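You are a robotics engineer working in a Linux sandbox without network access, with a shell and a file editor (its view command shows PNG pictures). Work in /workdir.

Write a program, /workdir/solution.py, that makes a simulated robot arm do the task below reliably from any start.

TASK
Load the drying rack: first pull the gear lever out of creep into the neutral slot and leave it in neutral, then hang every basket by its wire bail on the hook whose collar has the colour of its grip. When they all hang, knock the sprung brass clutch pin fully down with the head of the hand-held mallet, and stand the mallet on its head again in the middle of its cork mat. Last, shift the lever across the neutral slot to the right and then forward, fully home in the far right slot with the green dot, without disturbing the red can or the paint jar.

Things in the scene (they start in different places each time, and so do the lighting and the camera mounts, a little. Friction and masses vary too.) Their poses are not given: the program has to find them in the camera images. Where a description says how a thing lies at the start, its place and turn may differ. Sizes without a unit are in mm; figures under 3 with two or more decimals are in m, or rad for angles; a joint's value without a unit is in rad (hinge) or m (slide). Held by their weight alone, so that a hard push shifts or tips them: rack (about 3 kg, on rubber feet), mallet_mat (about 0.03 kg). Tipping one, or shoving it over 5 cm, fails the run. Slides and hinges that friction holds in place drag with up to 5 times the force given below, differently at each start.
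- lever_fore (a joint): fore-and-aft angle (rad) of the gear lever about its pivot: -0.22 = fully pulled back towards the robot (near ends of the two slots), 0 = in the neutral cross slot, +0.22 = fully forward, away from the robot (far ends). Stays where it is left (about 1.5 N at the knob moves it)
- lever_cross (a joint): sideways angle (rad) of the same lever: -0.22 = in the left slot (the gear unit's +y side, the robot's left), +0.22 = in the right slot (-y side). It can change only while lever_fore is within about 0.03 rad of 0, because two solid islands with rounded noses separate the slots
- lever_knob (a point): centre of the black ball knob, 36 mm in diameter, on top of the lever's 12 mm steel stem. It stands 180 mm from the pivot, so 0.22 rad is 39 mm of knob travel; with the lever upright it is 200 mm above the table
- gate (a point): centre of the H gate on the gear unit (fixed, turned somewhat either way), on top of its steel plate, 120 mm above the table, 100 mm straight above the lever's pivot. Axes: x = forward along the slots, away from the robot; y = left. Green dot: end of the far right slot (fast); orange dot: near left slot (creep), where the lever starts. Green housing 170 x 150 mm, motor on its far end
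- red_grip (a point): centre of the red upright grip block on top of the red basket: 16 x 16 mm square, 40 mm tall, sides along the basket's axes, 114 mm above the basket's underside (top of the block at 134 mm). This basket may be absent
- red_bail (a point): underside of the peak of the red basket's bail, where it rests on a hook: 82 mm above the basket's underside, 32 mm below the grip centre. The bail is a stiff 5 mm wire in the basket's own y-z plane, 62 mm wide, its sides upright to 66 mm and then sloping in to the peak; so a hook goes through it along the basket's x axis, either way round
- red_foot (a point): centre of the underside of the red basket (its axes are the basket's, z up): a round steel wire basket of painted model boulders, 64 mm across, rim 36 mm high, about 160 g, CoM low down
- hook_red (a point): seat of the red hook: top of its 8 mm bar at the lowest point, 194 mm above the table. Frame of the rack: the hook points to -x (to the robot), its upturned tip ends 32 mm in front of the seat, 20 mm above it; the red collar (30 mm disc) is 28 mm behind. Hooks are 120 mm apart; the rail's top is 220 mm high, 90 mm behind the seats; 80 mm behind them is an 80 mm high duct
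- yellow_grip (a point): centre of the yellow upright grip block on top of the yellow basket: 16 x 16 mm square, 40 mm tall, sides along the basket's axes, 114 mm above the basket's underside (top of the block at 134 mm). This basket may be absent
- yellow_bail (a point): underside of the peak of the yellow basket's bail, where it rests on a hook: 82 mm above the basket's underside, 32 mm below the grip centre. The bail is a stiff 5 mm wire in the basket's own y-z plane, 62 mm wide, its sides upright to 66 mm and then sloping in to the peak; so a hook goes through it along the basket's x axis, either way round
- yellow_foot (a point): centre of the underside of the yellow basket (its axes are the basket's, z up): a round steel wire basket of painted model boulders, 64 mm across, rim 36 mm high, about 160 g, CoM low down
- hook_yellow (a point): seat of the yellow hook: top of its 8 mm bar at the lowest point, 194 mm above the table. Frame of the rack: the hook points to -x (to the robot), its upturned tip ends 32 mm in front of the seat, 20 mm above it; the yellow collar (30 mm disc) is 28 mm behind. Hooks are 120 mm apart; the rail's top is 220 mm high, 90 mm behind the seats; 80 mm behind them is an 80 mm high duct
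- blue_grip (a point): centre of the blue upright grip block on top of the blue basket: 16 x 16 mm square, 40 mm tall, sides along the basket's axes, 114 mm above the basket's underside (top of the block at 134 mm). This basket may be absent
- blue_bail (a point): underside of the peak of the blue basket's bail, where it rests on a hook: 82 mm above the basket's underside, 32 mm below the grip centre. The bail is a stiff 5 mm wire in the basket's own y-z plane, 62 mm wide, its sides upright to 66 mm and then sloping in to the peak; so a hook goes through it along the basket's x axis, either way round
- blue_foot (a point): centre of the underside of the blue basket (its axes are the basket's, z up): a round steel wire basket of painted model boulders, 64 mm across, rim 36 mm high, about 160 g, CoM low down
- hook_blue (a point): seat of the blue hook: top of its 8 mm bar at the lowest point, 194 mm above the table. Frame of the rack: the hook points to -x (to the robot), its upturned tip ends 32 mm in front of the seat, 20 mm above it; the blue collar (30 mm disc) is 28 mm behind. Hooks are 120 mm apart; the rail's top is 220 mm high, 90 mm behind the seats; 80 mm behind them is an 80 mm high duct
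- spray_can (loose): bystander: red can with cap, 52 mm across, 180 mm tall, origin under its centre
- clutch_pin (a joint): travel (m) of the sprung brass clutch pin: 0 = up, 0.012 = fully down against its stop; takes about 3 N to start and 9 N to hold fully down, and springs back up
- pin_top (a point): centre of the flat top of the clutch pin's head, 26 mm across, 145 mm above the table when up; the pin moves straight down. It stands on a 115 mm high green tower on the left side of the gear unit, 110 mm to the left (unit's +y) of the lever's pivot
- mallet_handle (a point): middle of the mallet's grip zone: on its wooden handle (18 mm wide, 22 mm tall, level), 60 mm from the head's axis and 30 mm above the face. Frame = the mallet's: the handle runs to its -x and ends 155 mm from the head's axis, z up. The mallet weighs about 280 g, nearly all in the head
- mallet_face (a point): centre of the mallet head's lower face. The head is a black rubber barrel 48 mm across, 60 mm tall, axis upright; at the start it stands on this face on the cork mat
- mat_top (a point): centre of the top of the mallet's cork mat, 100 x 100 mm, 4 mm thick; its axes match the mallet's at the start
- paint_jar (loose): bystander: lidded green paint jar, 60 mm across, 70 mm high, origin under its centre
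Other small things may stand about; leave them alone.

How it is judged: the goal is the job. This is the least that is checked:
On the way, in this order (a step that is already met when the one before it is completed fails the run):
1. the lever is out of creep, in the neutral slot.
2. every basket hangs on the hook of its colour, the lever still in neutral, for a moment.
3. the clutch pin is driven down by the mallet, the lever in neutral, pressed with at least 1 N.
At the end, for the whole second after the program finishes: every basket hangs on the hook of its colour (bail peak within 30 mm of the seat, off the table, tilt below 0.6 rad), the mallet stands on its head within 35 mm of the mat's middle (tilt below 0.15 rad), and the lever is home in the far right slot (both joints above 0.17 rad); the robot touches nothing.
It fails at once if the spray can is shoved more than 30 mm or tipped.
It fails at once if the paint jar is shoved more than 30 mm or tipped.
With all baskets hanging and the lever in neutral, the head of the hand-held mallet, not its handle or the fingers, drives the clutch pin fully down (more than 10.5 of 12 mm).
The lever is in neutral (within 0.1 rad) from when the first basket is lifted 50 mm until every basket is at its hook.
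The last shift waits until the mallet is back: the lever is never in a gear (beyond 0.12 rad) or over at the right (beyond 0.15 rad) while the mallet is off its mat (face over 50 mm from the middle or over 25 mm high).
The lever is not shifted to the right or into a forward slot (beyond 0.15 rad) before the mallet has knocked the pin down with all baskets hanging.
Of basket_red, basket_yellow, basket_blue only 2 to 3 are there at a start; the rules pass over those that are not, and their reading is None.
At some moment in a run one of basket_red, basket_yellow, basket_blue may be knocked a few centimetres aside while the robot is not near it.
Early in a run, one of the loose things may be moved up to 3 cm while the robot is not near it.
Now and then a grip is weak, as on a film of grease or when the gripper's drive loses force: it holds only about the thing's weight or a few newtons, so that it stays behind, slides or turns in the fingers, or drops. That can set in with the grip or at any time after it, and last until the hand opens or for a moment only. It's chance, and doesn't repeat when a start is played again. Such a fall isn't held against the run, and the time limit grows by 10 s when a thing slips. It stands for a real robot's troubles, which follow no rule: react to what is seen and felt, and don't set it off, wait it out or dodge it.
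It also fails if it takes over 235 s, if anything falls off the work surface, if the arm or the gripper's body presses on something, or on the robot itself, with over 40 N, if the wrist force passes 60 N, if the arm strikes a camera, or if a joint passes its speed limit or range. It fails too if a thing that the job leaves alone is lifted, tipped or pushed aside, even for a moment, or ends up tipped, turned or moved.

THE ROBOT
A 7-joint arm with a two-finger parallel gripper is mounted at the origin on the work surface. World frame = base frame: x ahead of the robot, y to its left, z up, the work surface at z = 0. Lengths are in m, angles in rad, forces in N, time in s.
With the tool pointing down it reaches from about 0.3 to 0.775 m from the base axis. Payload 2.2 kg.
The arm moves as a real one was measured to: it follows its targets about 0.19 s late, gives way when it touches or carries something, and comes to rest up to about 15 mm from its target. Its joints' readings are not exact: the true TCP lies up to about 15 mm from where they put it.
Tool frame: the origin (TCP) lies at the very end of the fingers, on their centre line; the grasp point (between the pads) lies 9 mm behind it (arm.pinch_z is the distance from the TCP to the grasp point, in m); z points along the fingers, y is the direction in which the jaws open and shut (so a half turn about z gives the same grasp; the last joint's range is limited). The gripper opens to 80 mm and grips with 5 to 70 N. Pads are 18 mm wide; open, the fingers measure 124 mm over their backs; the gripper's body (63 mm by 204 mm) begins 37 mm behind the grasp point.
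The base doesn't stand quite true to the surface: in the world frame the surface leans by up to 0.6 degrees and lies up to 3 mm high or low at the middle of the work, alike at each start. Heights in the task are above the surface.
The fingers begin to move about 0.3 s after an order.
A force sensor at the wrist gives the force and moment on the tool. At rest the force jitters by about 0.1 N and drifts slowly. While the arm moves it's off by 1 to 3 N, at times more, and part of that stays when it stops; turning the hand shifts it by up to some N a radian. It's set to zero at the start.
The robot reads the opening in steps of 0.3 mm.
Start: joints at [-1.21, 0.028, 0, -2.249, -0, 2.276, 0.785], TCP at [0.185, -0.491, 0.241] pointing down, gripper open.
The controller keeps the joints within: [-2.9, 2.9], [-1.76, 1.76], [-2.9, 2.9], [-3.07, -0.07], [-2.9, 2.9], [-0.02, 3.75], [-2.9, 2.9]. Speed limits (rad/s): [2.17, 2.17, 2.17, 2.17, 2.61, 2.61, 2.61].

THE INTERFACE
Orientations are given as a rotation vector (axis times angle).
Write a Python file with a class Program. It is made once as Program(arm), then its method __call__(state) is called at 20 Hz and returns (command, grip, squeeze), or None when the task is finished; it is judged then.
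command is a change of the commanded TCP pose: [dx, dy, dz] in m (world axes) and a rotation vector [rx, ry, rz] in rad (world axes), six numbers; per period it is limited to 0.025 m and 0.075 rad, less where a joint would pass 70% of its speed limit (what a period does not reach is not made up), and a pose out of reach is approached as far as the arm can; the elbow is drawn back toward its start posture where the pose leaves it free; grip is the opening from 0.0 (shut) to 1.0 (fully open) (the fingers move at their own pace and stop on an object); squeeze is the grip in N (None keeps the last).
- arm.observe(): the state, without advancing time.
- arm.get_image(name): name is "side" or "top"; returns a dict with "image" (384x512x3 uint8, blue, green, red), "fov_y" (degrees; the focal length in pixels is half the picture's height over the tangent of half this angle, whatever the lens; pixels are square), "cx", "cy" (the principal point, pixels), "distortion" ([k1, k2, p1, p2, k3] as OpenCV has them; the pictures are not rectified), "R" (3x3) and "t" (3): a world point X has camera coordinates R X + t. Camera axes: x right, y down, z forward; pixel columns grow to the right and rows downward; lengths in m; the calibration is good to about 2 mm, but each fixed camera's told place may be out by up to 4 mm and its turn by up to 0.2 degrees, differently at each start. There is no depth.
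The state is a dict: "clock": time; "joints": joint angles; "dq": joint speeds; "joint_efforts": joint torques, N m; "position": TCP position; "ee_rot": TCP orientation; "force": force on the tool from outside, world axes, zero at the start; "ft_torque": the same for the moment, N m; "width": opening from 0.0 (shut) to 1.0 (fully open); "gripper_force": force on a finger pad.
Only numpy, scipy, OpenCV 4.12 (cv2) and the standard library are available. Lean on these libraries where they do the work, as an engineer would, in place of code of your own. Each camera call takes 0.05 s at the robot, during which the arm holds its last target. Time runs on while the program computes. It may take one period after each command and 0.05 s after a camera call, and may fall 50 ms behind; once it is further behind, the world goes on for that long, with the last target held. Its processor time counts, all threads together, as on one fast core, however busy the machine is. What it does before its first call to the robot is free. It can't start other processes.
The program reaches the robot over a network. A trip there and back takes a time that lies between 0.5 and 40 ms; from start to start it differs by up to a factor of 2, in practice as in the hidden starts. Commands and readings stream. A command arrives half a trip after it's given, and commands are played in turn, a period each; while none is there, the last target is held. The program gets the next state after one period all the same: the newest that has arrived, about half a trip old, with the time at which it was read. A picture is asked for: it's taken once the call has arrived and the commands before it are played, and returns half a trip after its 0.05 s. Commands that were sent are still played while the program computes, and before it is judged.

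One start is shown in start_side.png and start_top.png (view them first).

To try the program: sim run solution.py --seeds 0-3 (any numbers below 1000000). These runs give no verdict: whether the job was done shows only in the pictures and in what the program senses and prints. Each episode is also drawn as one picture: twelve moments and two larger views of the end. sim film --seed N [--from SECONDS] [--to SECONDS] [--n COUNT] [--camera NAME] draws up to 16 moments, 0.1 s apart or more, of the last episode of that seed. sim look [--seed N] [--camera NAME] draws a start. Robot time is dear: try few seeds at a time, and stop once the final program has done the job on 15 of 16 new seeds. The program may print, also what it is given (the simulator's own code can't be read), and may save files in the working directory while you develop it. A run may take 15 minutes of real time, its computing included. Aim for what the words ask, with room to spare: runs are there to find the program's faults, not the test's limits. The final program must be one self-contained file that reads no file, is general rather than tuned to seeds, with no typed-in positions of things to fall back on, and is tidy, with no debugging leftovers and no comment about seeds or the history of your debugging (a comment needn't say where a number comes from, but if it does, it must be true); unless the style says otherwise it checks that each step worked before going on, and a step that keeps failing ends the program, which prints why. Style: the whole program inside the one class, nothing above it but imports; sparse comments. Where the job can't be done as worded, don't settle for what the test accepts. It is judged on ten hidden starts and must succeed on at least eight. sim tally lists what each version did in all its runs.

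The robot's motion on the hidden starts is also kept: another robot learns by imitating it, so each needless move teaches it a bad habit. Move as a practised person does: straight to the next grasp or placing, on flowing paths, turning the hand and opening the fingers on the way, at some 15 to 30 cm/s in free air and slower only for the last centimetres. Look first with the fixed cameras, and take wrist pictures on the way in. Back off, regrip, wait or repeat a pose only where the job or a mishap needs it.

View /workdir/start_side.png

View /workdir/start_top.png

```bash
cd /workdir; ls -la; sim --help; sim run --help; sim look --help; sim film --help; nproc; python3 -V
```

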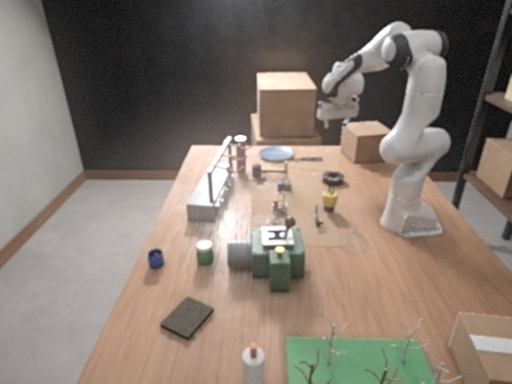

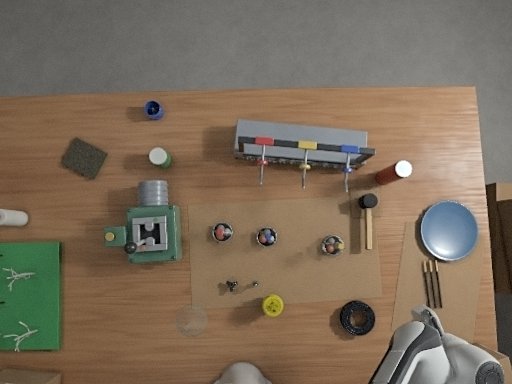

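```text
total 540
drwxr-xr-x  3 agent agent   4096 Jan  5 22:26 .
drwxr-xr-x 23 root  root    4096 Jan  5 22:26 ..
drwxr-xr-x  2 agent agent   4096 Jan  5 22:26 pics
-rw-r--r--  1 agent agent 267726 Jan  1  1970 start_side.png
-rw-r--r--  1 agent agent 267033 Jan  1  1970 start_top.png
usage: sim [-h] {run,look,film,tally} ...

positional arguments:
  {run,look,film,tally}

options:
  -h, --help            show this help message and exit
usage: sim run [-h] [--seeds SEEDS] [--film] program

positional arguments:
  program

options:
  -h, --help     show this help message and exit
  --seeds SEEDS
  --film
usage: sim look [-h] [--seed SEED] [--camera CAMERA]

options:
  -h, --help       show this help message and exit
  --seed SEED
  --camera CAMERA
usage: sim film [-h] [--seed SEED] [--from START] [--to STOP] [--n N]
                [--camera CAMERA]

options:
  -h, --help       show this help message and exit
  --seed SEED
  --from START
  --to STOP
  --n N
  --camera CAMERA
4
Python 3.13.15
```

```bash
cd /workdir; mkdir -p data dev; cat > dev/grab.py <<'E'
import numpy as np, cv2, pickle, os, time
class Program:
    def __init__(s, arm):
        s.arm=arm
    def __call__(s, st):
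        d={n:[s.arm.get_image(n) for _ in range(3)] for n in("top","side")}
        d['state']=st
        k=len(os.listdir('/workdir/data'))
        fn='/workdir/data/g_%d.pkl'%time.time_ns()
        pickle.dump(d,open(fn,'wb'))
        print(fn)
        print(st, s.arm.pinch_z, [a for a in dir(s.arm) if a[0]!='_'])
        for n in("top","side"): print({k:v for k,v in d[n][0].items() if k!='image'})
        return None
E
time sim run dev/grab.py --seeds 0-1; ls pics data; python3 -c "import cv2,scipy,matplotlib"
```

```text
seed 0: ran (1.74 s)
  peaks (forces smoothed over 0.04 s; joint_speed as a share of its limit): {'wrist_N': 0.06, 'joint_speed': 0.0}
  printed:
    /workdir/data/g_1799188104123710384.pkl
    {'clock': 0.0, 'joints': array([-1.21010174e+00,  2.66354501e-02,  1.06556406e-04, -2.24812508e+00,
           -7.91754882e-08,  2.27646195e+00,  7.85406325e-01]), 'dq': array([-0.00282034, -0.0009861 , -0.00250772, -0.00046963,  0.0010163 ,
            0.0037781 ,  0.00059913]), 'joint_efforts': array([  0.18232109, -28.8622503 ,   0.22445589,  20.67206305,
             0.46935312,   2.20498315,  -0.03479773]), 'position': array([ 0.18546961, -0.49154686,  0.24198716]), 'ee_rot': array([ 2.58316785e+00, -1.78627504e+00,  2.20002722e-03]), 'force': array([0., 0., 0.]), 'ft_torque': array([-0.00190081, -0.00122952, -0.00285913]), 'gripper_force': 0.0, 'width': 0.9994285714285716} 0.0088 ['PlanningError', 'get_image', 'observe', 'pinch_z']
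    {'fov_y': 53.12205630876879, 'cx': 254.31796043703721, 'cy': 194.81178246226915, 'distortion': array([-0.05538488,  0.        ,  0.        ,  0.        ,  0.        ]), 'R': array([[-0.00590432, -0.99997594,  0.00364127],
           [-0.9957466 ,  0.00554446, -0.09196718],
           [ 0.09194478, -0.00416879, -0.99575538]]), 't': array([-0.05331141,  0.60244338,  1.22028341])}
    {'fov_y': 53.53539735183452, 'cx': 253.73901614077715, 'cy': 187.65201504298972, 'distortion': array([0.03971929, 0.        , 0.        , 0.        , 0.        ]), 'R': array([[-0.99863346, -0.04680092,  0.02325689],
           [-0.04143946,  0.43796879, -0.89803458],
           [ 0.03184305, -0.89777114, -0.43930969]]), 't': array([0.58804619, 0.16854972, 1.50535466])}
seed 1: ran (1.77 s)
  peaks (forces smoothed over 0.04 s; joint_speed as a share of its limit): {'wrist_N': 0.06, 'joint_speed': 0.0}
  printed:
    /workdir/data/g_1799188104096535676.pkl
    {'clock': 0.0, 'joints': array([-1.21009767e+00,  2.66391857e-02,  1.00871820e-04, -2.24812914e+00,
            1.07229340e-06,  2.27647273e+00,  7.85398268e-01]), 'dq': array([-2.40547526e-03,  6.75139808e-05,  2.90502450e-03,  1.98470433e-03,
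            1.37241946e-03,  1.62462164e-03,  1.41193152e-03]), 'joint_efforts': array([  0.18349478, -28.85351691,   0.22865435,  20.68245918,
             0.47713272,   2.20833739,  -0.03493447]), 'position': array([ 0.18546906, -0.49154748,  0.24198439]), 'ee_rot': array([ 2.58317203e+00, -1.78626704e+00,  2.20452776e-03]), 'force': array([0., 0., 0.]), 'ft_torque': array([ 0.00282141, -0.00645526,  0.00190986]), 'gripper_force': 0.0, 'width': 0.9994285714285716} 0.0088 ['PlanningError', 'get_image', 'observe', 'pinch_z']
    {'fov_y': 53.12205630876879, 'cx': 254.31796043703721, 'cy': 194.81178246226915, 'distortion': array([-0.05538488,  0.        ,  0.        ,  0.        ,  0.        ]), 'R': array([[-2.01620274e-02, -9.99796725e-01, -4.38810464e-05],
           [-9.94656566e-01,  2.00628151e-02, -1.01270918e-01],
           [ 1.01251212e-01, -1.99818045e-03, -9.94858884e-01]]), 't': array([-0.03212198,  0.60178107,  1.23886064])}
    {'fov_y': 53.53539735183452, 'cx': 253.73901614077715, 'cy': 187.65201504298972, 'distortion': array([0.03971929, 0.        , 0.        , 0.        , 0.        ]), 'R': array([[-0.99957148, -0.02553156, -0.01431738],
           [ 0.00143661,  0.44573802, -0.8951623 ],
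           [ 0.02923669, -0.89479928, -0.44551034]]), 't': array([0.59099767, 0.13887939, 1.52719975])}
2 run
data:
g_1799188104096535676.pkl
g_1799188104123710384.pkl

pics:

real	0m3.799s
user	0m0.019s
sys	0m0.007s
Traceback (most recent call last):
  File "<string>", line 1, in <module>
    import cv2,scipy,matplotlib
ModuleNotFoundError: No module named 'matplotlib'
```

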